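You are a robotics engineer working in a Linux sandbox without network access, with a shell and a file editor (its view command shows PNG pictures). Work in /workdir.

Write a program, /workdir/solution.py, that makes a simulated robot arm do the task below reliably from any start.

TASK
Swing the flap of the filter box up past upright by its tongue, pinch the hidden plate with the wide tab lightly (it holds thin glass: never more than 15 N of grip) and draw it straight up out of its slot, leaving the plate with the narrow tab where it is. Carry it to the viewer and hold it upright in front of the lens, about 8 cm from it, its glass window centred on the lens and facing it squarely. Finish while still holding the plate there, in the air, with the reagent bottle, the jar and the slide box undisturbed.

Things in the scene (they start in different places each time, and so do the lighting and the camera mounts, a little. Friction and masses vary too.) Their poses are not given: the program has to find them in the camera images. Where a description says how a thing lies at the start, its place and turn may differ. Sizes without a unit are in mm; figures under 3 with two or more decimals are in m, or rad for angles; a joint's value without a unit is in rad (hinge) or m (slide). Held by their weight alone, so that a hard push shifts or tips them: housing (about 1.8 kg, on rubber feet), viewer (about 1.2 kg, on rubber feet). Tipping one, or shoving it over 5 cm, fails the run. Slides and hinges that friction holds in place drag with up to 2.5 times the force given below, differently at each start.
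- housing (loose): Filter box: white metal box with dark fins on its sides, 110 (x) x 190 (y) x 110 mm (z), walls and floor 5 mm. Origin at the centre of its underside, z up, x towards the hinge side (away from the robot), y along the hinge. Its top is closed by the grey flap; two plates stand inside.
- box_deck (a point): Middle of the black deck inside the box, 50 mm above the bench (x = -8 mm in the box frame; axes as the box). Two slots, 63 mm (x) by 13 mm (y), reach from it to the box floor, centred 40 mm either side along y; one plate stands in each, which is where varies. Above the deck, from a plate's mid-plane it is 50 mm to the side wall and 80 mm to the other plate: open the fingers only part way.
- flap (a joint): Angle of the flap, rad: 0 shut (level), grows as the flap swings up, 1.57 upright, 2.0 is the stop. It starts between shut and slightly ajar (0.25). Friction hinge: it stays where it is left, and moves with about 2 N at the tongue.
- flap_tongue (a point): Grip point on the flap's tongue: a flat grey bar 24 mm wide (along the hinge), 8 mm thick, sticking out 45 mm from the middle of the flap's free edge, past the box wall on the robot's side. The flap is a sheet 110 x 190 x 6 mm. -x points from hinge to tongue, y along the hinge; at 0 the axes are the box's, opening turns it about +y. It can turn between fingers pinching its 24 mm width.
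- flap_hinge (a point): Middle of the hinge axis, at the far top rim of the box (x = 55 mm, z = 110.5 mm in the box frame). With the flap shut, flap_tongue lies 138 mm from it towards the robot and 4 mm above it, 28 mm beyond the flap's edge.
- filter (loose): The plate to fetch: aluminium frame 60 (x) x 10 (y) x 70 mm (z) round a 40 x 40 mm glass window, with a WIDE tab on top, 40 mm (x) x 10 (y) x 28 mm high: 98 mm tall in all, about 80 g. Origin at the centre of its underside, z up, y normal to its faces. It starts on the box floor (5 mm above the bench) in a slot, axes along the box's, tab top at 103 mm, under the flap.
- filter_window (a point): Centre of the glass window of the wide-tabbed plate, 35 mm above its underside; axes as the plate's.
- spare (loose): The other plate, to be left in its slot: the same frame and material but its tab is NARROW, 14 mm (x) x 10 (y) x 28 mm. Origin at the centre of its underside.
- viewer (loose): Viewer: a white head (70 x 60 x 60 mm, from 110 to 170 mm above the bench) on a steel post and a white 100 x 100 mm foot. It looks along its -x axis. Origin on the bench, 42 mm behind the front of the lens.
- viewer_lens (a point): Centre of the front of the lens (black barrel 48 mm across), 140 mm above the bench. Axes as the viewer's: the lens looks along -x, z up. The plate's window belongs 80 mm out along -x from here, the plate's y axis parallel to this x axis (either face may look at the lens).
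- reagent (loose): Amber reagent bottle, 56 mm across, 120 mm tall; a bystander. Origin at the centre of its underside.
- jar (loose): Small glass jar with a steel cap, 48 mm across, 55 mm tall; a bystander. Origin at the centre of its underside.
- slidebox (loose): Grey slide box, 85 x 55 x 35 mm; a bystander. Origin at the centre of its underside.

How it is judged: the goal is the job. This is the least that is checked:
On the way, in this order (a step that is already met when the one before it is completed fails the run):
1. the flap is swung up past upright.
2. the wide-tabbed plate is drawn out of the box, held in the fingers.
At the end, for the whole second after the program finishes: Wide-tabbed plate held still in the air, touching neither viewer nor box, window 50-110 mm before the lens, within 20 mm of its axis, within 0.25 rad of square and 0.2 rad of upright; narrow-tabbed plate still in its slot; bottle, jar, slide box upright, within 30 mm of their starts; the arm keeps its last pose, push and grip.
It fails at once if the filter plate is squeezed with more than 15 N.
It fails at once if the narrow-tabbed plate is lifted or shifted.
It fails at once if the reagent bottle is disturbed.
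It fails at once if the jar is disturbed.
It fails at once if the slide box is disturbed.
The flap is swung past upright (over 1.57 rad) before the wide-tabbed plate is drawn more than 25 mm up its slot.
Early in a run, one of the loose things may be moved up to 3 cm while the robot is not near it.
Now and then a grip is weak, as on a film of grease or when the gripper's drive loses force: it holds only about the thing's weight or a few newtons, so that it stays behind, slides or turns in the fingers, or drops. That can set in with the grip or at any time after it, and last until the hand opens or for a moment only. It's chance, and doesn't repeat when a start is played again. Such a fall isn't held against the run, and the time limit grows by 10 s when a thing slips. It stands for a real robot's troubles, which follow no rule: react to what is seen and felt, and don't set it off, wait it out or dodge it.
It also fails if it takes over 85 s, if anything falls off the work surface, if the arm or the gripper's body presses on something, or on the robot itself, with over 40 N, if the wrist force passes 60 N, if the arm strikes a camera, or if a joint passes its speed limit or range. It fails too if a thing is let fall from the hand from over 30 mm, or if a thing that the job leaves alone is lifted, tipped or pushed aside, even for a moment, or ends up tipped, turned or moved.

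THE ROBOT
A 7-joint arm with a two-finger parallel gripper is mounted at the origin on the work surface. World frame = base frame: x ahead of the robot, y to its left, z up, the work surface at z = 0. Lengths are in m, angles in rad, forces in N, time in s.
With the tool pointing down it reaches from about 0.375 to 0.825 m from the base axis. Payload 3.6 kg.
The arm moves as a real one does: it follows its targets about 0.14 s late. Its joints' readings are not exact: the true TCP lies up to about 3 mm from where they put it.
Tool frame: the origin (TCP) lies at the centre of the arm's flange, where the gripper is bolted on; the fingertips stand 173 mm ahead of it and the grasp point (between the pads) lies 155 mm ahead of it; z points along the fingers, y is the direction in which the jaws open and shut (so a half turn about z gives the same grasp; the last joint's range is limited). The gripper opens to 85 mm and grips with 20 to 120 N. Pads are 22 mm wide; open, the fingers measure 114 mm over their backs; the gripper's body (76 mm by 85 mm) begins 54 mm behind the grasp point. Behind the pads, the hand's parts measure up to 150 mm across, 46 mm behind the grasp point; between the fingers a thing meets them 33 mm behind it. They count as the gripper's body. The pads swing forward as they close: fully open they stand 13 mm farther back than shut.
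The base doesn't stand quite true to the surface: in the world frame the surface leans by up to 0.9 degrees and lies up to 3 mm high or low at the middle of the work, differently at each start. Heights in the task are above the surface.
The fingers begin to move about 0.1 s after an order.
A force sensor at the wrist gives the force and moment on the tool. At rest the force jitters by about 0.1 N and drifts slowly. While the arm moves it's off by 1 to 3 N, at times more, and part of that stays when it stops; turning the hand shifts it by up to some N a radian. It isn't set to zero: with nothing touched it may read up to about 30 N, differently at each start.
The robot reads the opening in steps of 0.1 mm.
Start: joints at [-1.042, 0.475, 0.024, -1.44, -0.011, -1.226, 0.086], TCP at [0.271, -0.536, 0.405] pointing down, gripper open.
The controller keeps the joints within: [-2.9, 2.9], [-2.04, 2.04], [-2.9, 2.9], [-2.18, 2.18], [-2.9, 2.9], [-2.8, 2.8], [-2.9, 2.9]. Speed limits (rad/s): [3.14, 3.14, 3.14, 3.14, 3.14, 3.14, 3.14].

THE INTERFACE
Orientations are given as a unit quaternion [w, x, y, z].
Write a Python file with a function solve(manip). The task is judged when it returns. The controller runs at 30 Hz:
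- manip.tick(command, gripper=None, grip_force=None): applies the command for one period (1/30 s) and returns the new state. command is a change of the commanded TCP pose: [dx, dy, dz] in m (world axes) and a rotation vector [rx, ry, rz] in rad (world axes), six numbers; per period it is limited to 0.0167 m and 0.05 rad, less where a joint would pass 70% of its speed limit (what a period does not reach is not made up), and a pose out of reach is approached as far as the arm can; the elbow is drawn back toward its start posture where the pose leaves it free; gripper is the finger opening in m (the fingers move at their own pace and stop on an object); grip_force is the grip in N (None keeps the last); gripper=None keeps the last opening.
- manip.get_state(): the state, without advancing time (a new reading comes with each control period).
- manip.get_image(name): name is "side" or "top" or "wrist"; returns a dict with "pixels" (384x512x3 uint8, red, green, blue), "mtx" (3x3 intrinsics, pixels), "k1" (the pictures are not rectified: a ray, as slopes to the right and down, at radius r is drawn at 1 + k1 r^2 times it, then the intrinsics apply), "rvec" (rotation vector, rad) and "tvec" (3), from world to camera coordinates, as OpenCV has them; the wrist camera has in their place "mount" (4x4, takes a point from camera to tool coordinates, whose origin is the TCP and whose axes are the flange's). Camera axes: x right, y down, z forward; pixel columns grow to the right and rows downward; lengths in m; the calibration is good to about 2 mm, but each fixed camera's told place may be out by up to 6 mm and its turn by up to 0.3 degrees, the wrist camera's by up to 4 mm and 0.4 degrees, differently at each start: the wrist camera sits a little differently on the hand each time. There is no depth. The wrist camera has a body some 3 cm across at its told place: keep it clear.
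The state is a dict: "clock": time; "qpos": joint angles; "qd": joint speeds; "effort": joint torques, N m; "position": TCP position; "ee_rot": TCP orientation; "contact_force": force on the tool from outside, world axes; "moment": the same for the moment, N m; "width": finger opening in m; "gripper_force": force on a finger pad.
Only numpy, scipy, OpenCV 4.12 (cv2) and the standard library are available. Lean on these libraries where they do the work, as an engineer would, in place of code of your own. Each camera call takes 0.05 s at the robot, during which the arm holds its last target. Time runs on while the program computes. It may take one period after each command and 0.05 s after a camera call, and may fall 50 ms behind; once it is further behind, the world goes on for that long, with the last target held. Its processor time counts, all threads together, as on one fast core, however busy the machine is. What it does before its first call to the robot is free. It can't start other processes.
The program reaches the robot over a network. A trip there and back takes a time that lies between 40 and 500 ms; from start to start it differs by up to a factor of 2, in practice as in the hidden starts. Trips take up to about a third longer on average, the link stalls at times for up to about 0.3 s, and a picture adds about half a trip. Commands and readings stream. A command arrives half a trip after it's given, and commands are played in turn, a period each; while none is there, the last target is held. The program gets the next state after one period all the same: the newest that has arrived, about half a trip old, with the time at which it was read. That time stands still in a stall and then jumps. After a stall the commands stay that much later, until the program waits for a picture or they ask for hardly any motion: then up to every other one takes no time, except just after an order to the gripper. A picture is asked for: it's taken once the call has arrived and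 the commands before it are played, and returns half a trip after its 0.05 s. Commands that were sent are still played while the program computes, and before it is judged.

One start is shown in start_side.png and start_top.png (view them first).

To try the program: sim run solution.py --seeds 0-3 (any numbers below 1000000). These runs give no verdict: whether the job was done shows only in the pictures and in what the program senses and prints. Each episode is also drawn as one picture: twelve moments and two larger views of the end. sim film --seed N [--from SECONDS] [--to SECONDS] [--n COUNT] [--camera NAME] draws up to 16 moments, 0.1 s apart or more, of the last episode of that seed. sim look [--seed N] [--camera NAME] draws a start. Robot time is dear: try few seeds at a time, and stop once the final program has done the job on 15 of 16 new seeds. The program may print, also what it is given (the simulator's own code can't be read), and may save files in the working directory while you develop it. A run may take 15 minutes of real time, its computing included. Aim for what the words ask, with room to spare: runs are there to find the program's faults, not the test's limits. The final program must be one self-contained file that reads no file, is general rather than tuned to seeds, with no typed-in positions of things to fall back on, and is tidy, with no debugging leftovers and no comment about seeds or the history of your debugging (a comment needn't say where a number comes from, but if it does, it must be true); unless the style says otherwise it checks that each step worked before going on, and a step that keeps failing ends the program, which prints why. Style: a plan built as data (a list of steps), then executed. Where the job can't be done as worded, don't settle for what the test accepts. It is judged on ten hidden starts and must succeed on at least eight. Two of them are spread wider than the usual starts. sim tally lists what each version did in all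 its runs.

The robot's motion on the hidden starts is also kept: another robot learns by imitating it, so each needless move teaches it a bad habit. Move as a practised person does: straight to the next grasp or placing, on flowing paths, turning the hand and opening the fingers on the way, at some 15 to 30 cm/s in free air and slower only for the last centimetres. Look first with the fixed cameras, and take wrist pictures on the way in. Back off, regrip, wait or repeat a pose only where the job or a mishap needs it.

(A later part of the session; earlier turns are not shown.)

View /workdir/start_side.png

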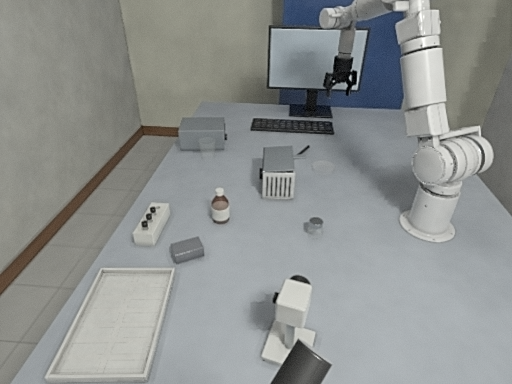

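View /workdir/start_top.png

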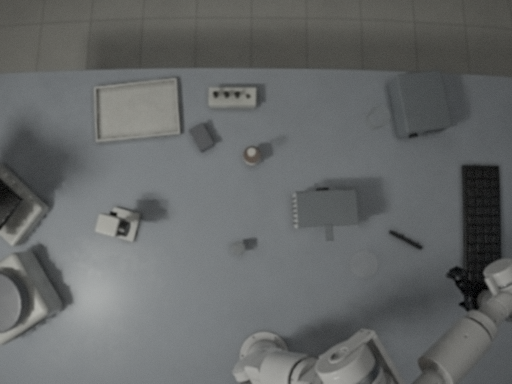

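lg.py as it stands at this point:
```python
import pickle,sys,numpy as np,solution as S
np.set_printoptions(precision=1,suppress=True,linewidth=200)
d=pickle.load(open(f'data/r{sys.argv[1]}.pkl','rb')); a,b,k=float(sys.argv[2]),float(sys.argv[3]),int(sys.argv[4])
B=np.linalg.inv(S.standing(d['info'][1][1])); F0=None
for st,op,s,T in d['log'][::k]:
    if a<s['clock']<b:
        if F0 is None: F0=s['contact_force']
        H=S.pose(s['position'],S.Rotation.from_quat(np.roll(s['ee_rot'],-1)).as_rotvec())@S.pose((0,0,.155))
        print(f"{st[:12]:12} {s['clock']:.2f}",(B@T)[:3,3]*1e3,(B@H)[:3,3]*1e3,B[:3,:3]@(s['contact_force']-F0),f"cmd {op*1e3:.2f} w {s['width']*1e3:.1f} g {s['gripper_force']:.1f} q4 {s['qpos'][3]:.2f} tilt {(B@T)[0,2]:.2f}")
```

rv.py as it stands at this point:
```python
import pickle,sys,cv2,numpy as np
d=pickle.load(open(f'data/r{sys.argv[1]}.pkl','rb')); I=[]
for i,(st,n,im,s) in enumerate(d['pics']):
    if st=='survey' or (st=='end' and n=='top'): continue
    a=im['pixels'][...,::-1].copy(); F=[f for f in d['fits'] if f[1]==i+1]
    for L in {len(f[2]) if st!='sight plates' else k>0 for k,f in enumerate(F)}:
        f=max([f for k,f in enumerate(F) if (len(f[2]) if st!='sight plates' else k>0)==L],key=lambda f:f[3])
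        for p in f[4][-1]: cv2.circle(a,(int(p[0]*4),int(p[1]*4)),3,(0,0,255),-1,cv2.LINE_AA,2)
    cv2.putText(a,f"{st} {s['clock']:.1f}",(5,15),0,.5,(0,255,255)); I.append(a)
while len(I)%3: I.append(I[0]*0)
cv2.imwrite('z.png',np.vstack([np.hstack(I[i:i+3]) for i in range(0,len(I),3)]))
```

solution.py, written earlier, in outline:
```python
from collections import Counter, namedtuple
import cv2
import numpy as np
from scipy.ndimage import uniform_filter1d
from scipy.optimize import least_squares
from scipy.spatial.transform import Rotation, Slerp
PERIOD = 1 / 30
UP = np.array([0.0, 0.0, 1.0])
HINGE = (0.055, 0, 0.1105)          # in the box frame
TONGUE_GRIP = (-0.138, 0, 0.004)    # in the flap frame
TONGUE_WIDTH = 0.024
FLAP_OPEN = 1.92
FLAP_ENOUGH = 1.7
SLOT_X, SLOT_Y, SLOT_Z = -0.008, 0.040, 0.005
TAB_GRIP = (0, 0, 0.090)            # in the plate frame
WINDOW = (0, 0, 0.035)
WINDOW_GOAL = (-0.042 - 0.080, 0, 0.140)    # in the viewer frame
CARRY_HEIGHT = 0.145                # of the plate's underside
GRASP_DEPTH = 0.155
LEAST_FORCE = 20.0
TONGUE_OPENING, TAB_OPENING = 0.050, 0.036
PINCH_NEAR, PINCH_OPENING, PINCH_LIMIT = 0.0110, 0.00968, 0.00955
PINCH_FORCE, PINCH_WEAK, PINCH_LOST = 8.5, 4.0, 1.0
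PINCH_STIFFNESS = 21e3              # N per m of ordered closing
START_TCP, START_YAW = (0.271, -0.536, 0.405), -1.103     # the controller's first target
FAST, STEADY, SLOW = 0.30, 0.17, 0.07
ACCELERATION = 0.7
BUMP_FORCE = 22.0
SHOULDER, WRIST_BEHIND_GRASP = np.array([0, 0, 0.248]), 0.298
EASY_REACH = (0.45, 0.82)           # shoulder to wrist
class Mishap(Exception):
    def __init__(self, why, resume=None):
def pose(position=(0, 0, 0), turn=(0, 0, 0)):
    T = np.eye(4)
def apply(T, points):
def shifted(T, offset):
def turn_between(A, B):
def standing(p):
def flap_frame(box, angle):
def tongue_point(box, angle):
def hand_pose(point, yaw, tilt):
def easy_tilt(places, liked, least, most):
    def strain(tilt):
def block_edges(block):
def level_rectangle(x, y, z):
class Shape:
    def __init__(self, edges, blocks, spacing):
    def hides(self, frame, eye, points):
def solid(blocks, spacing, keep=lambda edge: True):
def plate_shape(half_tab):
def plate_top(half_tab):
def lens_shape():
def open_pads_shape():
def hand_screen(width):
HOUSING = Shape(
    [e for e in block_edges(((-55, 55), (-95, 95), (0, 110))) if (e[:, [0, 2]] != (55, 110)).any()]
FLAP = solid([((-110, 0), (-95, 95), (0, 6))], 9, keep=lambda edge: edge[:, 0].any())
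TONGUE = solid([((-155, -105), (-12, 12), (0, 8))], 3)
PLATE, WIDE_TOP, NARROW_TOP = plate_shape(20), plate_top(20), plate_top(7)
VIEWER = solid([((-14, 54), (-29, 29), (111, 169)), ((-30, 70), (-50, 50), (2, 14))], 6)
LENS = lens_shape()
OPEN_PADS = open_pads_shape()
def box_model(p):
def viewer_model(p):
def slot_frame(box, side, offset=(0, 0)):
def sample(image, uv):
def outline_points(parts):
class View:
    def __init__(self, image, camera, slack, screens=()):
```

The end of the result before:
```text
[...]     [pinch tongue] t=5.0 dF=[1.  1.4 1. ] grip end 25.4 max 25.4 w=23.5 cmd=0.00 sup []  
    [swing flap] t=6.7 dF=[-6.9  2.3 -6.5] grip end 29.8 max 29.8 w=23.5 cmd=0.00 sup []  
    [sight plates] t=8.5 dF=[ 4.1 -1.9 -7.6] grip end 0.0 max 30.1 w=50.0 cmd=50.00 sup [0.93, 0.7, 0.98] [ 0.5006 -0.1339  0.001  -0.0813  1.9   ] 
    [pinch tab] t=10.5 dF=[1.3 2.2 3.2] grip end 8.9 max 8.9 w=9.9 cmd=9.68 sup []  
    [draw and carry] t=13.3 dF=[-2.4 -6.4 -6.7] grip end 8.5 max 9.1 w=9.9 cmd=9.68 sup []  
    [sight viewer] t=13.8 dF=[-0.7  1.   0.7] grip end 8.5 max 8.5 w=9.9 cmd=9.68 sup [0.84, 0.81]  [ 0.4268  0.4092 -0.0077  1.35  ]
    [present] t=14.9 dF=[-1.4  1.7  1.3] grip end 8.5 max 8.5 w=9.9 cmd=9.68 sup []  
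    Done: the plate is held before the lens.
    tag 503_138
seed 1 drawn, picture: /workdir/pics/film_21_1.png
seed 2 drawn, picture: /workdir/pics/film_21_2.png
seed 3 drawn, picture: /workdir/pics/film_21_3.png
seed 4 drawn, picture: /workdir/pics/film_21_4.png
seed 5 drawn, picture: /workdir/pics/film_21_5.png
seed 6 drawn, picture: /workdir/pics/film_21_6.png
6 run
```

```bash
cd /workdir; python3 lg.py 453_314 4.6 8.2 3; echo; python3 lg.py 499_222 8.8 12.8 2; python3 rv.py 453_314;cp z.png z0.png; sim film --seed 2 --from 6.2 --to 7.8 --n 12 --camera wrist
```

View /workdir/z0.png

```text
pinch tongue 4.69 [-81.2  -0.  133.1] [-81.4   0.2 135.5] [0. 0. 0.] cmd 0.00 w 50.0 g 0.0 q4 -1.97 tilt 0.00
pinch tongue 4.78 [-81.2  -0.  133.1] [-81.5   0.2 133.7] [ 0.1  0.3 -0.5] cmd 0.00 w 46.4 g 0.0 q4 -1.97 tilt 0.00
pinch tongue 4.86 [-81.2  -0.  133.1] [-81.6   0.3 133.2] [ 0.4  0.4 -0.6] cmd 0.00 w 35.5 g 0.0 q4 -1.97 tilt 0.00
swing flap   4.98 [-81.2  -0.  133.1] [-82.    0.6 132.8] [0.3 0.8 1. ] cmd 0.00 w 23.5 g 25.3 q4 -1.97 tilt 0.00
swing flap   5.08 [-80.8  -0.  135. ] [-82.    0.6 132.5] [0.2 1.1 1.5] cmd 0.00 w 23.5 g 25.3 q4 -1.97 tilt 0.00
swing flap   5.18 [-78.9  -0.  142.8] [-82.1   0.6 132.2] [0.2 0.9 1.4] cmd 0.00 w 23.5 g 25.3 q4 -1.97 tilt 0.00
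swing flap   5.28 [-74.7  -0.  156.9] [-82.1   0.6 132.1] [0.  0.9 0.2] cmd 0.00 w 23.5 g 25.1 q4 -1.97 tilt 0.00
swing flap   5.36 [-68.    0.  172.5] [-82.    0.6 132.4] [ 0.6  0.8 -3.2] cmd 0.00 w 23.5 g 24.8 q4 -1.97 tilt 0.00
swing flap   5.47 [-59.5  -0.  187.1] [-81.5   0.6 135.2] [ 1.3 -0.3 -5.6] cmd 0.00 w 23.5 g 24.7 q4 -1.96 tilt 0.00
swing flap   5.58 [-49.2   0.  200.6] [-79.    0.5 145.4] [-0.9  0.1 -5.8] cmd 0.00 w 23.5 g 24.7 q4 -1.94 tilt 0.00
swing flap   5.67 [-37.3   0.  212.7] [-74.7   0.3 158.3] [ 0.8 -1.2 -6.7] cmd 0.00 w 23.5 g 24.9 q4 -1.91 tilt 0.00
swing flap   5.79 [-24.1   0.  223.3] [-66.7   0.1 175.4] [ 0.7  0.1 -7.4] cmd 0.00 w 23.5 g 25.4 q4 -1.87 tilt 0.00
swing flap   5.88 [ -9.6   0.  232.1] [-58.9  -0.2 188.1] [ 1.3 -1.  -7.3] cmd 0.00 w 23.5 g 25.9 q4 -1.84 tilt 0.00
swing flap   5.98 [  5.8   0.  239.1] [-48.3  -0.3 201.8] [ 0.8 -1.  -9.1] cmd 0.00 w 23.5 g 26.3 q4 -1.80 tilt 0.00
swing flap   6.08 [ 22.    0.  244.2] [-35.3  -0.6 214.9] [-0.1 -2.1 -9.4] cmd 0.00 w 23.5 g 26.7 q4 -1.75 tilt 0.00
swing flap   6.18 [ 38.7   0.  247.3] [-22.9  -0.7 224.8] [ -0.5  -0.4 -10.4] cmd 0.00 w 23.5 g 26.7 q4 -1.70 tilt 0.00
swing flap   6.28 [ 55.6   0.  248.2] [-10.3  -1.  232.4] [-3.  -1.  -6.7] cmd 0.00 w 23.5 g 27.1 q4 -1.66 tilt 0.00
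swing flap   6.38 [ 72.5   0.  247.1] [  4.9  -1.2 239.3] [-5.6  1.4 -3.2] cmd 0.00 w 23.5 g 27.6 q4 -1.61 tilt 0.00
swing flap   6.48 [ 88.8   0.  244. ] [ 22.5  -1.5 244.6] [-5.5  1.6 -0.4] cmd 0.00 w 23.5 g 27.8 q4 -1.56 tilt 0.00
swing flap   6.59 [100.5   0.  240.6] [ 40.8  -1.7 247.4] [-5.9  0.7  0.7] cmd 0.00 w 23.5 g 28.1 q4 -1.50 tilt 0.00
swing flap   6.66 [105.4  -0.  239. ] [ 52.2  -1.8 248.1] [-6.2  0.2  2.3] cmd 0.00 w 23.5 g 28.5 q4 -1.47 tilt 0.00
sight plates 6.78 [106.    0.  238.8] [ 73.8  -2.  247.3] [-4.4  1.5  7.8] cmd 50.00 w 23.5 g 29.5 q4 -1.41 tilt 0.00
sight plates 6.88 [106.    0.  238.8] [ 89.1  -2.1 245.4] [-2.1  0.3 13.9] cmd 50.00 w 23.5 g 30.4 q4 -1.37 tilt 0.00
sight plates 6.97 [106.    0.  238.8] [ 97.6  -2.1 244. ] [-2.1 -0.2 14.1] cmd 50.00 w 23.5 g 30.8 q4 -1.35 tilt 0.00
sight plates 7.08 [105.3  -0.  239.1] [102.5  -2.1 242.9] [-2.5  0.1 14.3] cmd 50.00 w 23.5 g 30.9 q4 -1.33 tilt 0.00
sight plates 7.18 [100.   -0.  241.4] [103.6  -1.1 240.1] [-0.5  0.2  0. ] cmd 50.00 w 36.9 g 0.0 q4 -1.33 tilt 0.00
sight plates 7.26 [ 88.2  -0.  246.4] [104.1   0.2 239.3] [-0.1  0.6 -0.2] cmd 50.00 w 48.1 g 0.0 q4 -1.33 tilt 0.00
sight plates 7.38 [ 71.7  -0.  251.3] [104.6   0.6 239. ] [-0.5  0.4 -0.3] cmd 50.00 w 50.0 g 0.0 q4 -1.33 tilt 0.00
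sight plates 7.48 [ 53.8  -0.  249.5] [104.6   0.4 238.8] [ 1.5  0.2 -0.6] cmd 50.00 w 50.0 g 0.0 q4 -1.34 tilt 0.02
sight plates 7.58 [ 31.5  -0.  243.9] [ 96.9   0.6 240.6] [ 1.1  0.1 -0.3] cmd 50.00 w 50.0 g 0.0 q4 -1.35 tilt 0.06
sight plates 7.67 [  6.2  -0.  237.6] [ 85.1   0.9 245.8] [0.7 0.4 0.3] cmd 50.00 w 50.0 g 0.0 q4 -1.38 tilt 0.09
sight plates 7.79 [-13.4  -0.  232.7] [ 65.4   1.5 248.8] [-0.4  0.5  0.2] cmd 50.00 w 50.0 g 0.0 q4 -1.45 tilt 0.12
sight plates 7.88 [-26.3  -0.  229.5] [ 47.4   1.7 246.1] [ 0.1 -1.1  0.4] cmd 50.00 w 50.0 g 0.0 q4 -1.52 tilt 0.14
sight plates 7.97 [-32.2  -0.  228. ] [ 25.3   1.7 241.5] [-0.3 -0.3  0.5] cmd 50.00 w 50.0 g 0.0 q4 -1.61 tilt 0.15
sight plates 8.08 [-33.1  -0.  227.7] [  0.4   1.6 236. ] [-1.3  0.6  0.4] cmd 50.00 w 50.0 g 0.0 q4 -1.70 tilt 0.15
sight plates 8.18 [-33.1  -0.  227.7] [-15.5   1.6 232.2] [-0.9 -0.2 -0.1] cmd 50.00 w 50.0 g 0.0 q4 -1.76 tilt 0.15

pinch tab    8.83 [-28.8  -5.6 215.4] [-32.9   1.5 227.4] [0. 0. 0.] cmd 36.00 w 49.4 g 0.0 q4 -1.82 tilt 0.15
pinch tab    8.89 [-25.5  -9.9 205.9] [-32.8   1.  227.4] [ 0.4  0.1 -0.7] cmd 36.00 w 41.7 g 0.0 q4 -1.82 tilt 0.15
pinch tab    8.96 [-21.2 -15.4 193.7] [-32.1  -0.1 227. ] [0.8 0.  0.6] cmd 36.00 w 36.0 g 0.0 q4 -1.82 tilt 0.15
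pinch tab    9.03 [-16.2 -21.9 179.2] [-30.7  -2.3 222.7] [0.7 0.8 0.1] cmd 36.00 w 36.0 g 0.0 q4 -1.82 tilt 0.15
pinch tab    9.08 [-11.2 -28.4 164.9] [-29.3  -4.4 217.9] [0.7 1.  0.2] cmd 36.00 w 36.0 g 0.0 q4 -1.82 tilt 0.15
pinch tab    9.17 [ -7.2 -33.5 152.6] [-26.   -9.3 205.9] [1.  0.4 1.2] cmd 36.00 w 36.0 g 0.0 q4 -1.82 tilt 0.15
pinch tab    9.22 [ -5.3 -36.  141.4] [-23.4 -13.9 195. ] [0.5 0.4 0. ] cmd 36.00 w 36.0 g 0.0 q4 -1.82 tilt 0.15
pinch tab    9.30 [ -4.7 -36.7 130.3] [-19.5 -20.9 179.4] [-0.2 -0.9  0.6] cmd 36.00 w 36.0 g 0.0 q4 -1.82 tilt 0.15
pinch tab    9.37 [ -4.7 -36.7 120.3] [-15.4 -26.9 166. ] [-0.1 -0.  -0.3] cmd 36.00 w 36.0 g 0.0 q4 -1.82 tilt 0.15
pinch tab    9.42 [ -4.7 -36.7 113.1] [-12.9 -30.7 156.5] [-0.5  0.2 -0.1] cmd 36.00 w 36.0 g 0.0 q4 -1.81 tilt 0.15
pinch tab    9.50 [ -4.7 -36.7 108.1] [ -9.5 -36.2 142.5] [ 0.9 -1.3  0.5] cmd 36.00 w 36.0 g 0.0 q4 -1.81 tilt 0.15
pinch tab    9.54 [ -4.7 -36.7 103.4] [ -8.1 -38.5 136.3] [ 1.1 -1.   0.3] cmd 36.00 w 36.0 g 0.0 q4 -1.82 tilt 0.15
pinch tab    9.62 [ -4.7 -36.7  99.1] [ -8.2 -40.9 124.1] [ 0.2 -0.3 -0.2] cmd 36.00 w 36.0 g 0.0 q4 -1.82 tilt 0.15
pinch tab    9.69 [ -4.7 -36.7  96.9] [ -8.1 -41.  116.3] [ 0.2 -0.6 -0.2] cmd 36.00 w 36.0 g 0.0 q4 -1.83 tilt 0.15
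pinch tab    9.77 [ -4.7 -36.7  96.5] [ -7.2 -39.8 109.6] [0.6 0.  0.2] cmd 11.00 w 36.0 g 0.0 q4 -1.83 tilt 0.15
pinch tab    9.83 [ -4.7 -36.7  96.5] [ -6.4 -38.6 104.5] [ 0.2 -0.5 -0.4] cmd 11.00 w 36.0 g 0.0 q4 -1.84 tilt 0.15
pinch tab    9.89 [ -4.7 -36.7  96.5] [ -5.7 -37.4 100.8] [ 0.5 -0.4 -0.5] cmd 11.00 w 36.0 g 0.0 q4 -1.84 tilt 0.15
pinch tab    9.95 [ -4.7 -36.7  96.5] [ -5.  -36.1  98.5] [ 0.3 -0.4 -0.2] cmd 11.00 w 36.0 g 0.0 q4 -1.84 tilt 0.15
pinch tab    10.01 [ -4.7 -36.7  96.5] [ -4.2 -34.7  97.3] [ 1.   0.8 -0.6] cmd 11.00 w 36.0 g 0.0 q4 -1.84 tilt 0.15
pinch tab    10.09 [ -4.7 -36.7  96.5] [ -4.1 -34.9  96.6] [ 0.3 -0.2 -0.3] cmd 9.68 w 25.2 g 0.0 q4 -1.84 tilt 0.15
pinch tab    10.15 [ -4.7 -36.7  96.5] [ -4.  -34.9  96.5] [-0.3 -1.6  1.5] cmd 9.68 w 16.5 g 1.1 q4 -1.84 tilt 0.15
pinch tab    10.23 [ -4.7 -36.7  96.5] [ -3.8 -37.2  96.6] [ 0.4 -2.   0. ] cmd 9.68 w 11.1 g 4.2 q4 -1.84 tilt 0.15
pinch tab    10.29 [ -4.7 -36.7  96.5] [ -5.8 -38.1  96.2] [ 1.1 -1.6  0.2] cmd 9.68 w 11.1 g 0.1 q4 -1.84 tilt 0.15
pinch tab    10.36 [ -4.7 -36.7  96.5] [ -6.7 -39.2  96.1] [-0.2 -2.2 -1.3] cmd 9.55 w 9.9 g 7.9 q4 -1.84 tilt 0.15
pinch tab    10.43 [ -4.7 -36.7  96.5] [ -6.2 -39.1  96.1] [-0.7 -2.9 -1.3] cmd 9.55 w 9.9 g 8.4 q4 -1.84 tilt 0.15
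pinch tab    10.50 [ -4.7 -36.7  96.5] [ -5.8 -39.   96.1] [-0.1 -3.1 -1.2] cmd 9.55 w 9.9 g 8.8 q4 -1.84 tilt 0.15
pinch tab    10.56 [ -4.7 -36.7  96.5] [ -5.8 -39.   96.1] [ 0.8 -3.3 -1.5] cmd 9.55 w 9.9 g 9.3 q4 -1.84 tilt 0.15
pinch tab    10.63 [ -4.7 -36.7  96.5] [ -5.8 -38.8  96.2] [ 1.1 -5.2 -1.7] cmd 9.55 w 9.9 g 12.5 q4 -1.84 tilt 0.15
pinch tab    10.69 [ -4.7 -36.7  96.5] [ -6.2 -38.9  96.2] [ 1.2 -5.  -1.1] cmd 9.55 w 9.9 g 12.3 q4 -1.84 tilt 0.15
pinch tab    10.76 [ -4.7 -36.7  96.5] [ -6.2 -38.8  96.2] [ 1.3 -5.3 -1.3] cmd 9.55 w 9.9 g 12.4 q4 -1.84 tilt 0.15
pinch tab    10.82 [ -4.7 -36.7  96.5] [ -6.3 -38.8  96.2] [ 1.3 -5.3 -1. ] cmd 9.55 w 9.9 g 12.6 q4 -1.84 tilt 0.15
pinch tab    10.89 [ -4.7 -36.7  96.5] [ -6.4 -38.8  96.2] [ 1.4 -5.3 -1. ] cmd 9.55 w 9.9 g 12.5 q4 -1.84 tilt 0.15
pinch tab    10.96 [ -4.7 -36.7  96.5] [ -6.5 -38.8  96.2] [ 1.2 -5.2 -0.7] cmd 9.55 w 9.9 g 12.5 q4 -1.84 tilt 0.15
pinch tab    11.03 [ -4.7 -36.7  96.5] [ -6.5 -38.8  96.1] [ 1.3 -5.2 -0.8] cmd 9.55 w 9.9 g 12.5 q4 -1.84 tilt 0.15
draw and car 11.08 [ -4.7 -36.7  96.7] [ -6.6 -38.8  96.1] [ 1.5 -5.1 -1. ] cmd 9.55 w 9.9 g 12.5 q4 -1.84 tilt 0.15
draw and car 11.08 [ -4.7 -36.7  98.4] [ -6.6 -38.8  96.1] [ 1.5 -5.1 -1. ] cmd 9.55 w 9.9 g 12.5 q4 -1.84 tilt 0.15
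draw and car 11.22 [ -4.7 -36.7 102.3] [ -6.8 -38.8  96. ] [ 1.2 -5.3 -1.1] cmd 9.55 w 9.9 g 12.5 q4 -1.84 tilt 0.15
draw and car 11.28 [ -4.7 -36.7 106.9] [ -6.9 -38.8  96. ] [ 1.4 -5.3 -1. ] cmd 9.55 w 9.9 g 12.5 q4 -1.84 tilt 0.15
draw and car 11.35 [ -4.7 -36.7 111.6] [ -6.9 -38.8  96. ] [ 1.6 -5.3 -1.2] cmd 9.55 w 9.9 g 12.4 q4 -1.84 tilt 0.15
draw and car 11.43 [ -4.7 -36.7 116.4] [ -7.  -38.7  96.1] [ 3.  -6.6 -3.4] cmd 9.55 w 9.9 g 13.3 q4 -1.84 tilt 0.15
draw and car 11.49 [ -4.7 -36.7 122.7] [ -7.1 -38.6  96.7] [ 3.5 -7.3 -3.8] cmd 9.55 w 9.9 g 13.7 q4 -1.84 tilt 0.15
draw and car 11.57 [ -4.7 -36.7 131.8] [ -7.4 -37.7  99.4] [ 2.1 -5.9 -3.1] cmd 9.55 w 9.9 g 14.0 q4 -1.84 tilt 0.15
draw and car 11.62 [ -4.7 -36.7 142.9] [ -7.5 -37.6 102.8] [ 2.6 -6.1 -3.4] cmd 9.55 w 9.9 g 14.2 q4 -1.83 tilt 0.15
draw and car 11.70 [ -4.7 -36.7 155.3] [ -7.5 -37.5 107.8] [ 2.2 -6.3 -2.9] cmd 9.55 w 9.9 g 14.8 q4 -1.83 tilt 0.15
draw and car 11.75 [ -4.7 -36.7 170.3] [ -7.6 -37.5 111.6] [ 2.7 -6.2 -3.8] cmd 9.55 w 9.9 g 15.1 q4 -1.83 tilt 0.15
draw and car 11.82 [ -4.7 -36.7 187.3] [ -7.6 -37.4 119.2] [ 2.4 -5.8 -4. ] cmd 9.55 w 9.9 g 15.9 q4 -1.82 tilt 0.15
draw and car 11.89 [ -4.7 -36.7 202.6] [ -7.6 -37.2 128.2] [ 3.  -5.3 -3. ] cmd 9.55 w 9.9 g 16.5 q4 -1.81 tilt 0.15
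draw and car 11.97 [ -4.7 -36.7 214.8] [ -7.6 -37.  140.3] [ 1.6 -4.6 -3.4] cmd 9.55 w 9.9 g 17.1 q4 -1.80 tilt 0.15
draw and car 12.03 [ -4.7 -36.6 224. ] [ -8.4 -33.  150.6] [-0.1 -0.3 -3.2] cmd 9.55 w 9.9 g 11.7 q4 -1.79 tilt 0.15
draw and car 12.09 [ -4.7 -34.6 230.3] [ -6.6 -30.2 165.2] [ 0.7 -0.1 -1.7] cmd 9.55 w 9.9 g 11.7 q4 -1.78 tilt 0.15
draw and car 12.16 [ -4.7 -30.5 234.4] [ -4.8 -28.2 180.9] [ 1.5  1.1 -0.9] cmd 9.55 w 9.9 g 11.7 q4 -1.76 tilt 0.15
draw and car 12.22 [ -4.7 -24.1 236.3] [ -5.  -29.1 193.6] [-0.5 -0.9  0.1] cmd 9.55 w 9.9 g 11.7 q4 -1.74 tilt 0.15
draw and car 12.28 [ -4.8 -14.9 236.5] [ -4.9 -29.3 204.4] [-0.1 -0.   0.2] cmd 9.55 w 9.9 g 11.7 q4 -1.73 tilt 0.15
draw and car 12.36 [ -4.8  -2.8 236.5] [ -4.9 -28.5 216.3] [ 0.6 -0.2 -1.1] cmd 9.55 w 9.9 g 11.7 q4 -1.72 tilt 0.15
draw and car 12.42 [ -4.8  12.3 236.5] [ -5.  -27.5 222.7] [ 0.8 -0.1 -1.1] cmd 9.55 w 9.9 g 11.7 q4 -1.71 tilt 0.15
draw and car 12.49 [ -4.9  30.5 236.5] [ -5.3 -25.2 229. ] [ 0.2  0.  -1.6] cmd 9.55 w 9.9 g 11.7 q4 -1.71 tilt 0.15
draw and car 12.56 [ -4.9  50.4 236.5] [ -4.9 -22.8 233.7] [ 1.9 -1.1 -0.1] cmd 9.55 w 9.9 g 11.7 q4 -1.71 tilt 0.15
draw and car 12.62 [ -4.9  70.4 236.5] [ -7.3 -15.9 235.3] [-1.2 -2.8 -1.2] cmd 9.55 w 9.9 g 11.7 q4 -1.72 tilt 0.15
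draw and car 12.68 [ -5.   90.4 236.5] [ -6.9  -4.8 235.7] [ 0.5 -0.4 -0.8] cmd 9.55 w 9.9 g 11.7 q4 -1.74 tilt 0.15
draw and car 12.77 [ -5.  110.1 236.5] [ -5.6  16.2 235.9] [ 0.6 -0.6 -1.5] cmd 9.55 w 9.9 g 11.7 q4 -1.76 tilt 0.15
picture: /workdir/pics/part_1_2.png
```

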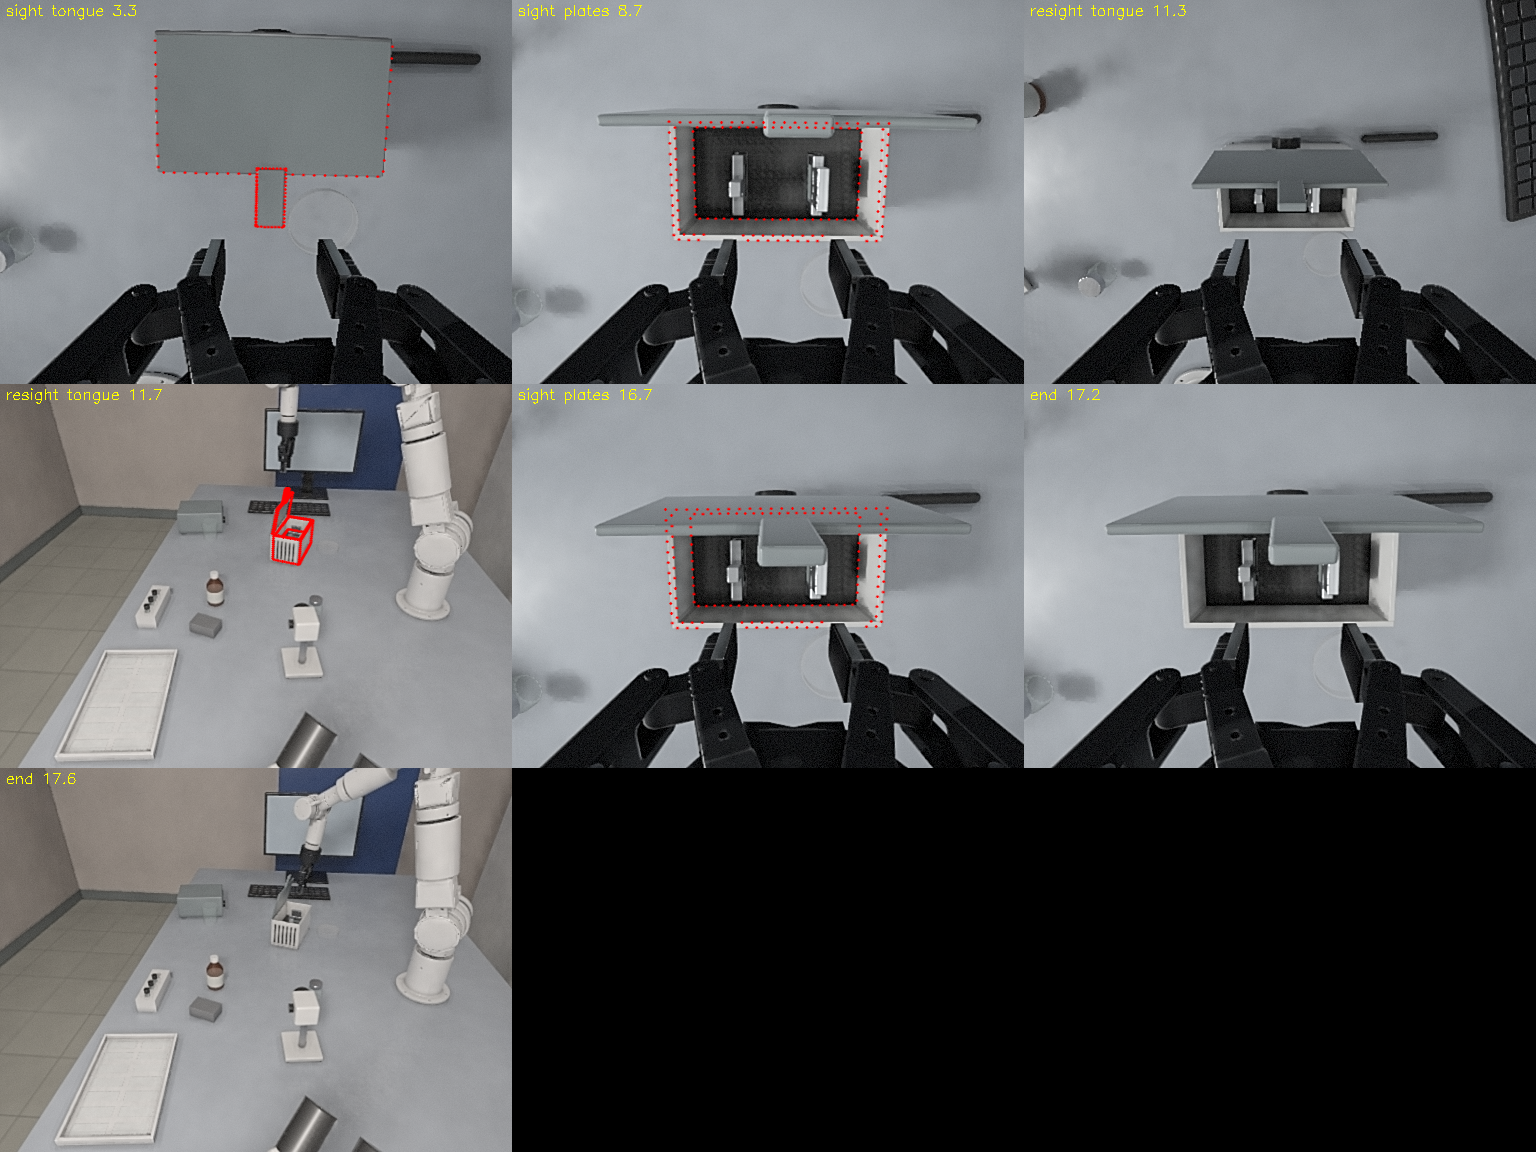

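View /workdir/pics/part_1_2.png

```bash
cd /workdir; sim film --seed 2 --from 6.6 --to 8.1 --n 12;  python3 lg.py 632_195 6.6 8.6 2; python3 rv.py 499_222
```

View /workdir/pics/part_2_2.png

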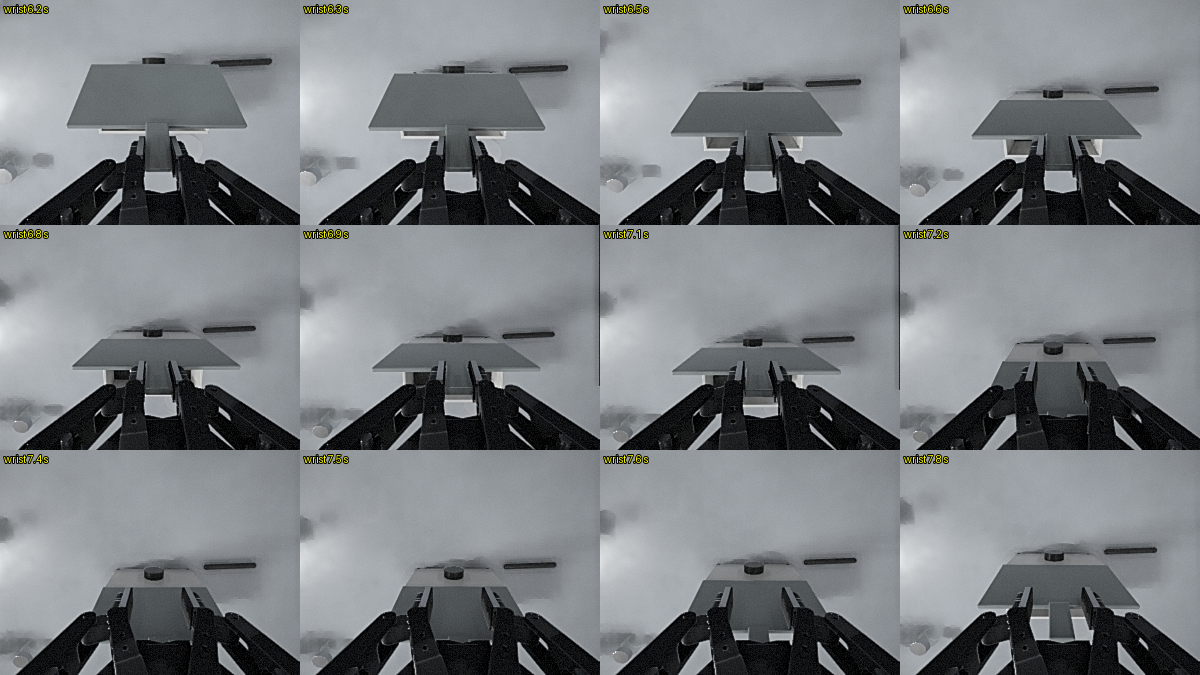

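```text
picture: /workdir/pics/part_2_2.png
swing flap   6.62 [ 64.4  -0.  247.9] [  8.4   0.1 241.4] [0. 0. 0.] cmd 0.00 w 23.5 g 28.0 q4 -1.26 tilt 0.00
swing flap   6.68 [ 75.6  -0.  246.7] [ 19.2  -0.4 244.7] [-1.  -1.4  1. ] cmd 0.00 w 23.5 g 28.1 q4 -1.22 tilt 0.00
swing flap   6.72 [ 86.6  -0.  244.6] [ 25.8  -0.8 246.3] [-0.7 -1.4  2.4] cmd 0.00 w 23.5 g 28.2 q4 -1.20 tilt 0.00
swing flap   6.82 [ 95.7  -0.  242.1] [ 40.6  -2.  248.6] [-0.2  0.2  2.5] cmd 0.00 w 23.5 g 28.6 q4 -1.15 tilt 0.00
swing flap   6.88 [102.   -0.  240.1] [ 51.5  -2.8 249.3] [0.1 0.5 6. ] cmd 0.00 w 23.5 g 29.0 q4 -1.11 tilt 0.00
swing flap   6.95 [105.1   0.  239.1] [ 62.9  -3.1 249.4] [-1.1  1.4  9.4] cmd 0.00 w 23.5 g 29.5 q4 -1.07 tilt 0.00
swing flap   7.01 [105.9   0.  238.8] [ 73.1  -3.1 248.9] [ 0.1 -0.6 11.4] cmd 0.00 w 23.5 g 30.1 q4 -1.04 tilt 0.00
sight plates 7.08 [106.    0.  238.8] [ 85.3  -2.9 247.7] [ 2.  -2.8 15.2] cmd 50.00 w 23.5 g 30.8 q4 -1.00 tilt 0.00
sight plates 7.15 [106.    0.  238.8] [ 93.5  -2.9 246.5] [ 3.3 -2.8 17.4] cmd 50.00 w 23.5 g 31.3 q4 -0.97 tilt 0.00
sight plates 7.22 [106.    0.  238.8] [ 98.7  -2.9 245.6] [ 3.9 -3.7 18.3] cmd 50.00 w 23.5 g 31.5 q4 -0.96 tilt 0.00
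sight plates 7.28 [106.    0.  238.8] [101.4  -3.  245.1] [ 3.5 -4.3 18.3] cmd 50.00 w 23.5 g 31.5 q4 -0.95 tilt 0.00
sight plates 7.33 [105.8  -0.  238.9] [102.2  -3.  244.9] [ 3.4 -3.6 18.3] cmd 50.00 w 23.5 g 31.5 q4 -0.94 tilt 0.00
sight plates 7.42 [104.2  -0.  239.6] [102.7  -2.5 241.4] [ 5.3 -4.3  1. ] cmd 50.00 w 35.6 g 0.0 q4 -0.94 tilt 0.00
sight plates 7.48 [100.   -0.  241.4] [102.8  -2.2 240.3] [ 5.5 -4.1  1.7] cmd 50.00 w 45.5 g 0.0 q4 -0.94 tilt 0.00
sight plates 7.54 [ 92.9  -0.  244.4] [102.8  -1.9 239.7] [ 5.2 -4.1  1.5] cmd 50.00 w 50.0 g 0.0 q4 -0.94 tilt 0.00
sight plates 7.61 [ 83.   -0.  248.6] [103.1  -1.9 239.4] [ 5.4 -4.   1.3] cmd 50.00 w 50.0 g 0.0 q4 -0.94 tilt 0.00
sight plates 7.68 [ 71.8  -0.  251.2] [103.5  -1.9 239.3] [ 5.7 -4.7  2.6] cmd 50.00 w 50.0 g 0.0 q4 -0.94 tilt 0.00
sight plates 7.75 [ 60.3  -0.  250.8] [102.5  -1.4 238.2] [ 5.8 -5.3  1.6] cmd 50.00 w 50.0 g 0.0 q4 -0.95 tilt 0.01
sight plates 7.81 [ 47.5  -0.  247.7] [ 98.1   0.3 239.3] [ 6.  -3.8  1.5] cmd 50.00 w 50.0 g 0.0 q4 -0.97 tilt 0.02
sight plates 7.88 [ 32.1   0.  243.7] [ 90.6   2.6 243.4] [ 6.1 -4.1  1.3] cmd 50.00 w 50.0 g 0.0 q4 -1.00 tilt 0.03
sight plates 7.94 [ 15.9   0.  239.4] [ 83.5   4.4 246.4] [ 7.  -3.7  3. ] cmd 50.00 w 50.0 g 0.0 q4 -1.02 tilt 0.04
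sight plates 8.00 [  2.2   0.  235.8] [ 74.1   4.  247.9] [ 5.5 -3.6  2.7] cmd 50.00 w 50.0 g 0.0 q4 -1.06 tilt 0.05
sight plates 8.07 [ -8.6   0.  233. ] [ 60.6   3.6 247. ] [ 5.3 -3.2  2.4] cmd 50.00 w 50.0 g 0.0 q4 -1.11 tilt 0.06
sight plates 8.15 [-16.4   0.  231. ] [ 45.1   3.5 243.9] [ 6.2 -5.   1.9] cmd 50.00 w 50.0 g 0.0 q4 -1.17 tilt 0.07
sight plates 8.22 [-21.    0.  229.8] [ 29.3   3.5 240.5] [ 6.3 -3.5  0.4] cmd 50.00 w 50.0 g 0.0 q4 -1.23 tilt 0.07
sight plates 8.28 [-22.8   0.  229.3] [ 14.    3.  237.2] [ 4.7 -3.2  2.2] cmd 50.00 w 50.0 g 0.0 q4 -1.29 tilt 0.07
sight plates 8.34 [-23.1   0.  229.2] [  2.2   1.6 234.6] [ 4.8 -4.5  1.3] cmd 50.00 w 50.0 g 0.0 q4 -1.33 tilt 0.07
sight plates 8.41 [-23.1   0.  229.2] [ -9.7  -1.1 232.2] [ 6.2 -4.3  2. ] cmd 50.00 w 50.0 g 0.0 q4 -1.36 tilt 0.07
sight plates 8.48 [-23.1   0.  229.2] [-19.6  -3.4 230.5] [ 4.5 -4.9  1.3] cmd 50.00 w 50.0 g 0.0 q4 -1.39 tilt 0.07
```

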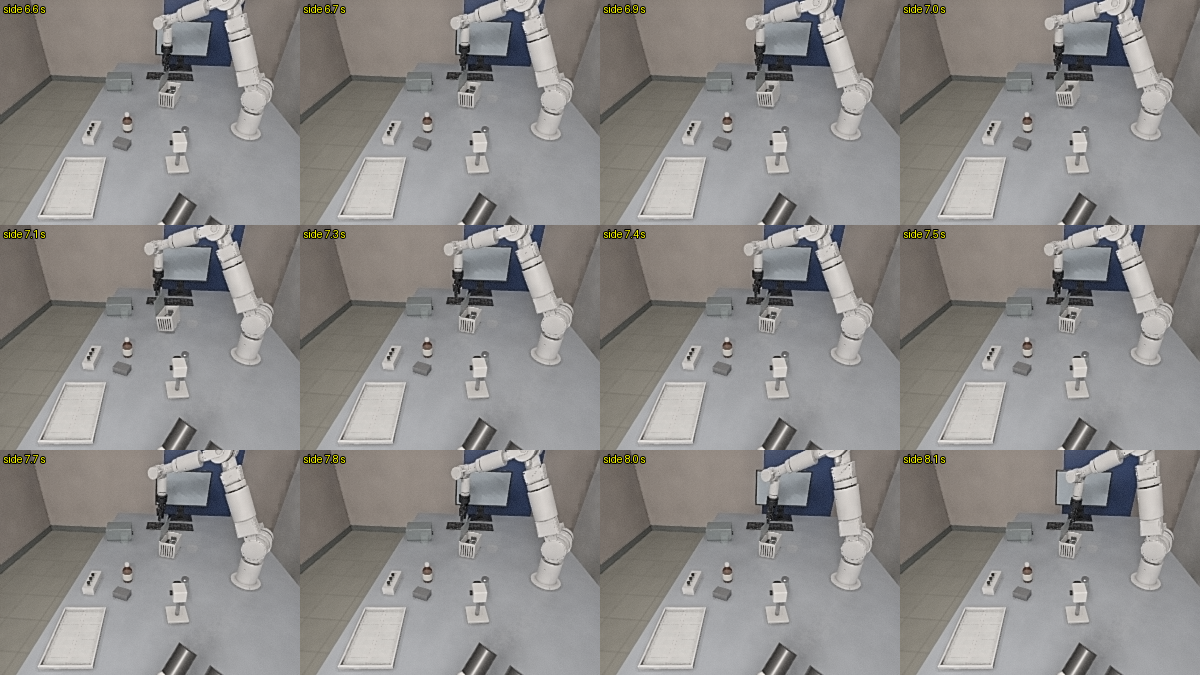

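View /workdir/z.png

```bash
cd /workdir; python3 lg.py 499_222 6.2 8.9 2; cat > t9.py <<'E'
import pickle,numpy as np,glob
from solution import *
np.set_printoptions(precision=1,suppress=True,linewidth=200)
def tool(s): return pose(s['position'],Rotation.from_quat(np.roll(s['ee_rot'],-1)).as_rotvec())@pose((0,0,.155))
for t in('499_222','603_100','563_38','503_138'):
    d=pickle.load(open(f'data/r{t}.pkl','rb')); B=np.linalg.inv(standing(d['info'][1][1]))
    print(t,d['info'][1][4]*1e3,[f[2]*1e3 for f in d['fits'] if f[0]=='sight plates'][1:])
    for st,n,im,s in d['pics'][3:6]:
        L=[l[2] for l in d['log']]; a=[l for l in L if l['clock']<s['clock']-.01][-1]; b=[l for l in L if l['clock']>s['clock']+.01][0]
        print(' ',st,[(round(x['clock'],2),(B@tool(x))[:3,3]*1e3) for x in(a,s,b)],s['qd']*100)
E
python3 t9.py
```

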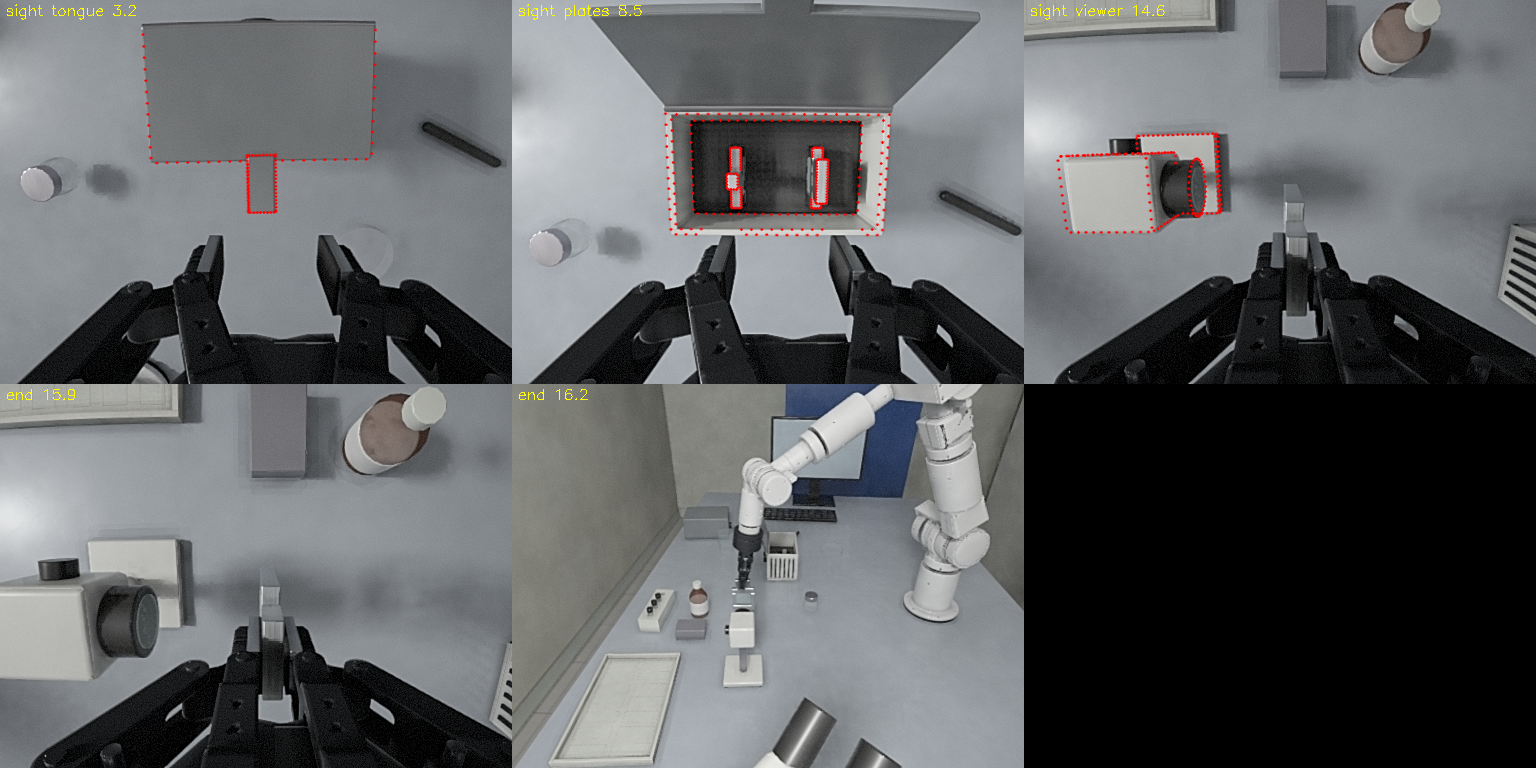

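```text
swing flap   6.22 [ 65.5   0.  247.8] [ 12.1  -1.8 242.8] [0. 0. 0.] cmd 0.00 w 23.5 g 29.4 q4 -1.60 tilt 0.00
swing flap   6.28 [ 76.7   0.  246.5] [ 21.8  -1.9 245.3] [0.9 0.6 0.7] cmd 0.00 w 23.5 g 29.7 q4 -1.57 tilt 0.00
swing flap   6.35 [ 87.6   0.  244.3] [ 34.6  -2.1 247.5] [0.8 1.4 2.7] cmd 0.00 w 23.5 g 30.2 q4 -1.53 tilt 0.00
swing flap   6.41 [ 96.5   0.  241.9] [ 44.7  -2.3 248.6] [2.3 1.  4.9] cmd 0.00 w 23.5 g 30.7 q4 -1.51 tilt 0.00
swing flap   6.48 [102.4   0.  240. ] [ 58.   -2.4 249. ] [ 1.9 -0.5  8.3] cmd 0.00 w 23.5 g 31.4 q4 -1.47 tilt 0.00
swing flap   6.55 [105.3   0.  239. ] [ 69.7  -2.5 248.3] [ 2.6 -1.   7.3] cmd 0.00 w 23.5 g 31.6 q4 -1.44 tilt 0.00
sight plates 6.62 [106.    0.  238.8] [ 80.5  -2.5 246.5] [ 4.8 -1.9  8.3] cmd 50.00 w 23.5 g 31.7 q4 -1.41 tilt 0.00
sight plates 6.66 [106.    0.  238.8] [ 86.3  -2.6 245.2] [ 5.2 -1.3  7.5] cmd 50.00 w 23.5 g 31.8 q4 -1.40 tilt 0.00
sight plates 6.75 [106.    0.  238.8] [ 95.3  -2.7 242.8] [ 6.7 -2.3  7.6] cmd 50.00 w 23.5 g 31.9 q4 -1.38 tilt 0.00
sight plates 6.81 [106.    0.  238.8] [ 98.4  -2.7 241.8] [ 6.3 -2.9  6.5] cmd 50.00 w 23.5 g 31.8 q4 -1.37 tilt 0.00
sight plates 6.88 [106.    0.  238.8] [100.4  -2.5 241. ] [ 7.2 -2.5 -2.9] cmd 50.00 w 24.8 g 0.0 q4 -1.37 tilt 0.00
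sight plates 6.95 [105.3   0.  239.1] [102.6  -1.4 239.3] [ 7.4 -1.8 -3.7] cmd 50.00 w 35.5 g 0.0 q4 -1.36 tilt 0.00
sight plates 7.01 [102.5   0.  240.3] [103.6  -0.3 239. ] [ 8.  -2.6 -3.5] cmd 50.00 w 44.3 g 0.0 q4 -1.36 tilt 0.00
sight plates 7.08 [ 96.8   0.  242.7] [104.7   1.2 238.9] [ 8.  -2.6 -3.3] cmd 50.00 w 50.0 g 0.0 q4 -1.36 tilt 0.00
sight plates 7.14 [ 88.2   0.  246.4] [105.5   2.7 238.8] [ 7.8 -2.4 -4.2] cmd 50.00 w 50.0 g 0.0 q4 -1.36 tilt 0.00
sight plates 7.22 [ 77.4   0.  250.3] [106.2   4.1 238.8] [ 8.4 -1.6 -3.7] cmd 50.00 w 50.0 g 0.0 q4 -1.36 tilt 0.00
sight plates 7.28 [ 65.9   0.  251.5] [104.    2.9 238.7] [ 8.2 -2.5 -4.2] cmd 50.00 w 50.0 g 0.0 q4 -1.37 tilt 0.01
sight plates 7.32 [ 53.8   0.  249.5] [100.8   2.7 239.5] [ 7.9 -2.6 -4. ] cmd 50.00 w 50.0 g 0.0 q4 -1.37 tilt 0.02
sight plates 7.42 [ 39.7  -0.  246. ] [ 89.3   2.8 244.4] [ 8.2 -1.7 -3.9] cmd 50.00 w 50.0 g 0.0 q4 -1.40 tilt 0.05
sight plates 7.47 [ 22.9  -0.  241.8] [ 80.5   2.3 247.5] [ 8.2 -1.9 -3.2] cmd 50.00 w 50.0 g 0.0 q4 -1.42 tilt 0.07
sight plates 7.54 [  6.2  -0.  237.6] [ 71.4   1.8 250. ] [ 7.5 -2.5 -2.7] cmd 50.00 w 50.0 g 0.0 q4 -1.44 tilt 0.09
sight plates 7.62 [ -7.6  -0.  234.1] [ 65.1   1.5 249.7] [ 8.6 -2.6 -3.3] cmd 50.00 w 50.0 g 0.0 q4 -1.47 tilt 0.11
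sight plates 7.68 [-18.5  -0.  231.4] [ 54.7   1.9 247.8] [ 7.6 -2.6 -3.1] cmd 50.00 w 50.0 g 0.0 q4 -1.51 tilt 0.13
sight plates 7.73 [-26.3  -0.  229.5] [ 44.8   1.7 245.7] [ 8.6 -3.  -2.9] cmd 50.00 w 50.0 g 0.0 q4 -1.55 tilt 0.14
sight plates 7.80 [-31.   -0.  228.3] [ 29.5   1.5 242.4] [ 7.2 -4.3 -2.8] cmd 50.00 w 50.0 g 0.0 q4 -1.61 tilt 0.15
sight plates 7.86 [-32.8  -0.  227.8] [ 14.5   1.7 239.3] [ 6.3 -3.1 -3.4] cmd 50.00 w 50.0 g 0.0 q4 -1.66 tilt 0.15
sight plates 7.93 [-33.1  -0.  227.7] [ -1.6   1.3 235.6] [ 6.4 -1.8 -2.7] cmd 50.00 w 50.0 g 0.0 q4 -1.71 tilt 0.15
sight plates 8.01 [-33.1  -0.  227.7] [-14.9   0.8 232.5] [ 7.  -2.5 -3.3] cmd 50.00 w 50.0 g 0.0 q4 -1.76 tilt 0.15
sight plates 8.07 [-33.1  -0.  227.7] [-23.9  -0.1 230.5] [ 7.5 -2.5 -3.3] cmd 50.00 w 50.0 g 0.0 q4 -1.79 tilt 0.15
pinch tab    8.63 [-33.1  -0.1 227.6] [-32.7   1.9 227.3] [ 7.6 -2.1 -4. ] cmd 36.00 w 50.0 g 0.0 q4 -1.82 tilt 0.15
pinch tab    8.69 [-32.5  -0.7 226.1] [-32.7   2.  227.4] [ 7.7 -2.  -3.6] cmd 36.00 w 50.0 g 0.0 q4 -1.82 tilt 0.15
pinch tab    8.76 [-31.1  -2.5 222.1] [-32.7   1.9 227.4] [ 7.7 -2.  -3.6] cmd 36.00 w 50.0 g 0.0 q4 -1.82 tilt 0.15
pinch tab    8.83 [-28.8  -5.6 215.4] [-32.9   1.5 227.4] [ 7.3 -2.2 -3.2] cmd 36.00 w 49.4 g 0.0 q4 -1.82 tilt 0.15
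pinch tab    8.89 [-25.5  -9.9 205.9] [-32.8   1.  227.4] [ 7.7 -2.1 -3.9] cmd 36.00 w 41.7 g 0.0 q4 -1.82 tilt 0.15
499_222 [ 0.   0.4 -2.2] [array([ 0.1, -0.1, -0.1, -0. ]), array([ 0. , -0.1,  0.1,  0. ])]
  sight tongue [(2.88, array([-81.5,  -6.1, 251.3])), (3.17, array([-81.8,  -3. , 251.3])), (3.3, array([-82. ,  -2.9, 250.8]))] [ 3.6 -0.  -4.7 -0.1  1.4  0.  -1. ]
  sight plates [(8.07, array([-23.9,  -0.1, 230.5])), (8.46, array([-32.1,   2.7, 227.3])), (8.59, array([-32.7,   1.9, 227.3]))] [-0.4 -0.1 -1.  -0.3 -0.2  0.9 -0.4]
  sight viewer [(14.26, array([ 91.2, 402.3, 244.4])), (14.62, array([ 96.6, 408.8, 243.9])), (14.74, array([ 96.9, 408.2, 243.8]))] [ 0.4  0.7 -2.3  0.8  1.8 -0.1 -1. ]
603_100 [0.5 0.3 2.6] [array([ 0.2,  0.3, -0. ,  0.2]), array([-0.1,  0.1,  0.1,  0.4])]
  sight tongue [(3.5, array([-85.6,   0.1, 252.5])), (3.79, array([-83.4,   1.5, 251.6])), (3.92, array([-83.3,   1.3, 251.5]))] [ 3.1  1.1 -5.1  1.4  2.  -0.  -1.8]
  sight plates [(8.8, array([ -5.5,   0.6, 234.1])), (9.3, array([-33.4,   1. , 227.2])), (9.44, array([-33.6,   0.5, 227.3]))] [-0.2 -0.4 -1.  -0.7  0.4  0.8 -0. ]
  sight viewer [(13.98, array([-128.9,  243.2,  237.5])), (14.28, array([-129.3,  247.3,  236.3])), (14.42, array([-129.2,  247.2,  236.1]))] [ 1.8  0.9 -3.1  1.   1.8 -0.2 -1. ]
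563_38 [2.3 1.1 1.3] [array([-0. , -0.4,  0. , -0.3]), array([-0.1, -0.3,  0.1, -0.3])]
  sight tongue [(3.57, array([-81.2,   1.2, 259.9])), (3.88, array([-79.1,   3.4, 258.6])), (3.99, array([-79. ,   3.5, 258.4]))] [ 3.9  1.3 -5.2  1.3  1.7 -0.3 -1.4]
  sight plates [(8.65, array([-29.3,   1.3, 228.9])), (8.96, array([-33.5,   0.5, 227.3])), (9.12, array([-33.6,   0.4, 227.3]))] [ 0.6 -0.2 -1.2 -0.6  0.4  1.   0. ]
  sight viewer [(13.6, array([-138.6,  319.6,  244.4])), (13.88, array([-139.2,  323.3,  243.3])), (14.03, array([-139. ,  323.2,  243.1]))] [ 1.1  0.9 -2.6  0.7  0.  -0.1  0. ]
503_138 [-0.4  1.5 -3.4] [array([ 0.1, -0.1, -0.1, -0.3]), array([ 0.2, -0.1,  0.1, -0.2])]
  sight tongue [(3.07, array([-80.4, -19.9, 254.7])), (3.51, array([-78.2,  -3.4, 253.3])), (3.62, array([-77.4,  -3.6, 253.2]))] [ 4.   2.  -5.4  1.6  1.3  0.4 -1. ]
  sight plates [(8.22, array([-29.4,   2.4, 228.9])), (8.5, array([-33.2,   1. , 227.4])), (8.62, array([-33.4,   0.7, 227.3]))] [ 0.3 -0.1 -1.4 -0.5  0.5  0.6 -0.4]
  sight viewer [(13.46, array([-155.8,  397.4,  243.3])), (13.83, array([-160. ,  409.5,  241.7])), (13.96, array([-159.8,  409.4,  241.4]))] [ 3.1  1.4 -4.1  1.   0.  -0.1  0. ]
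```

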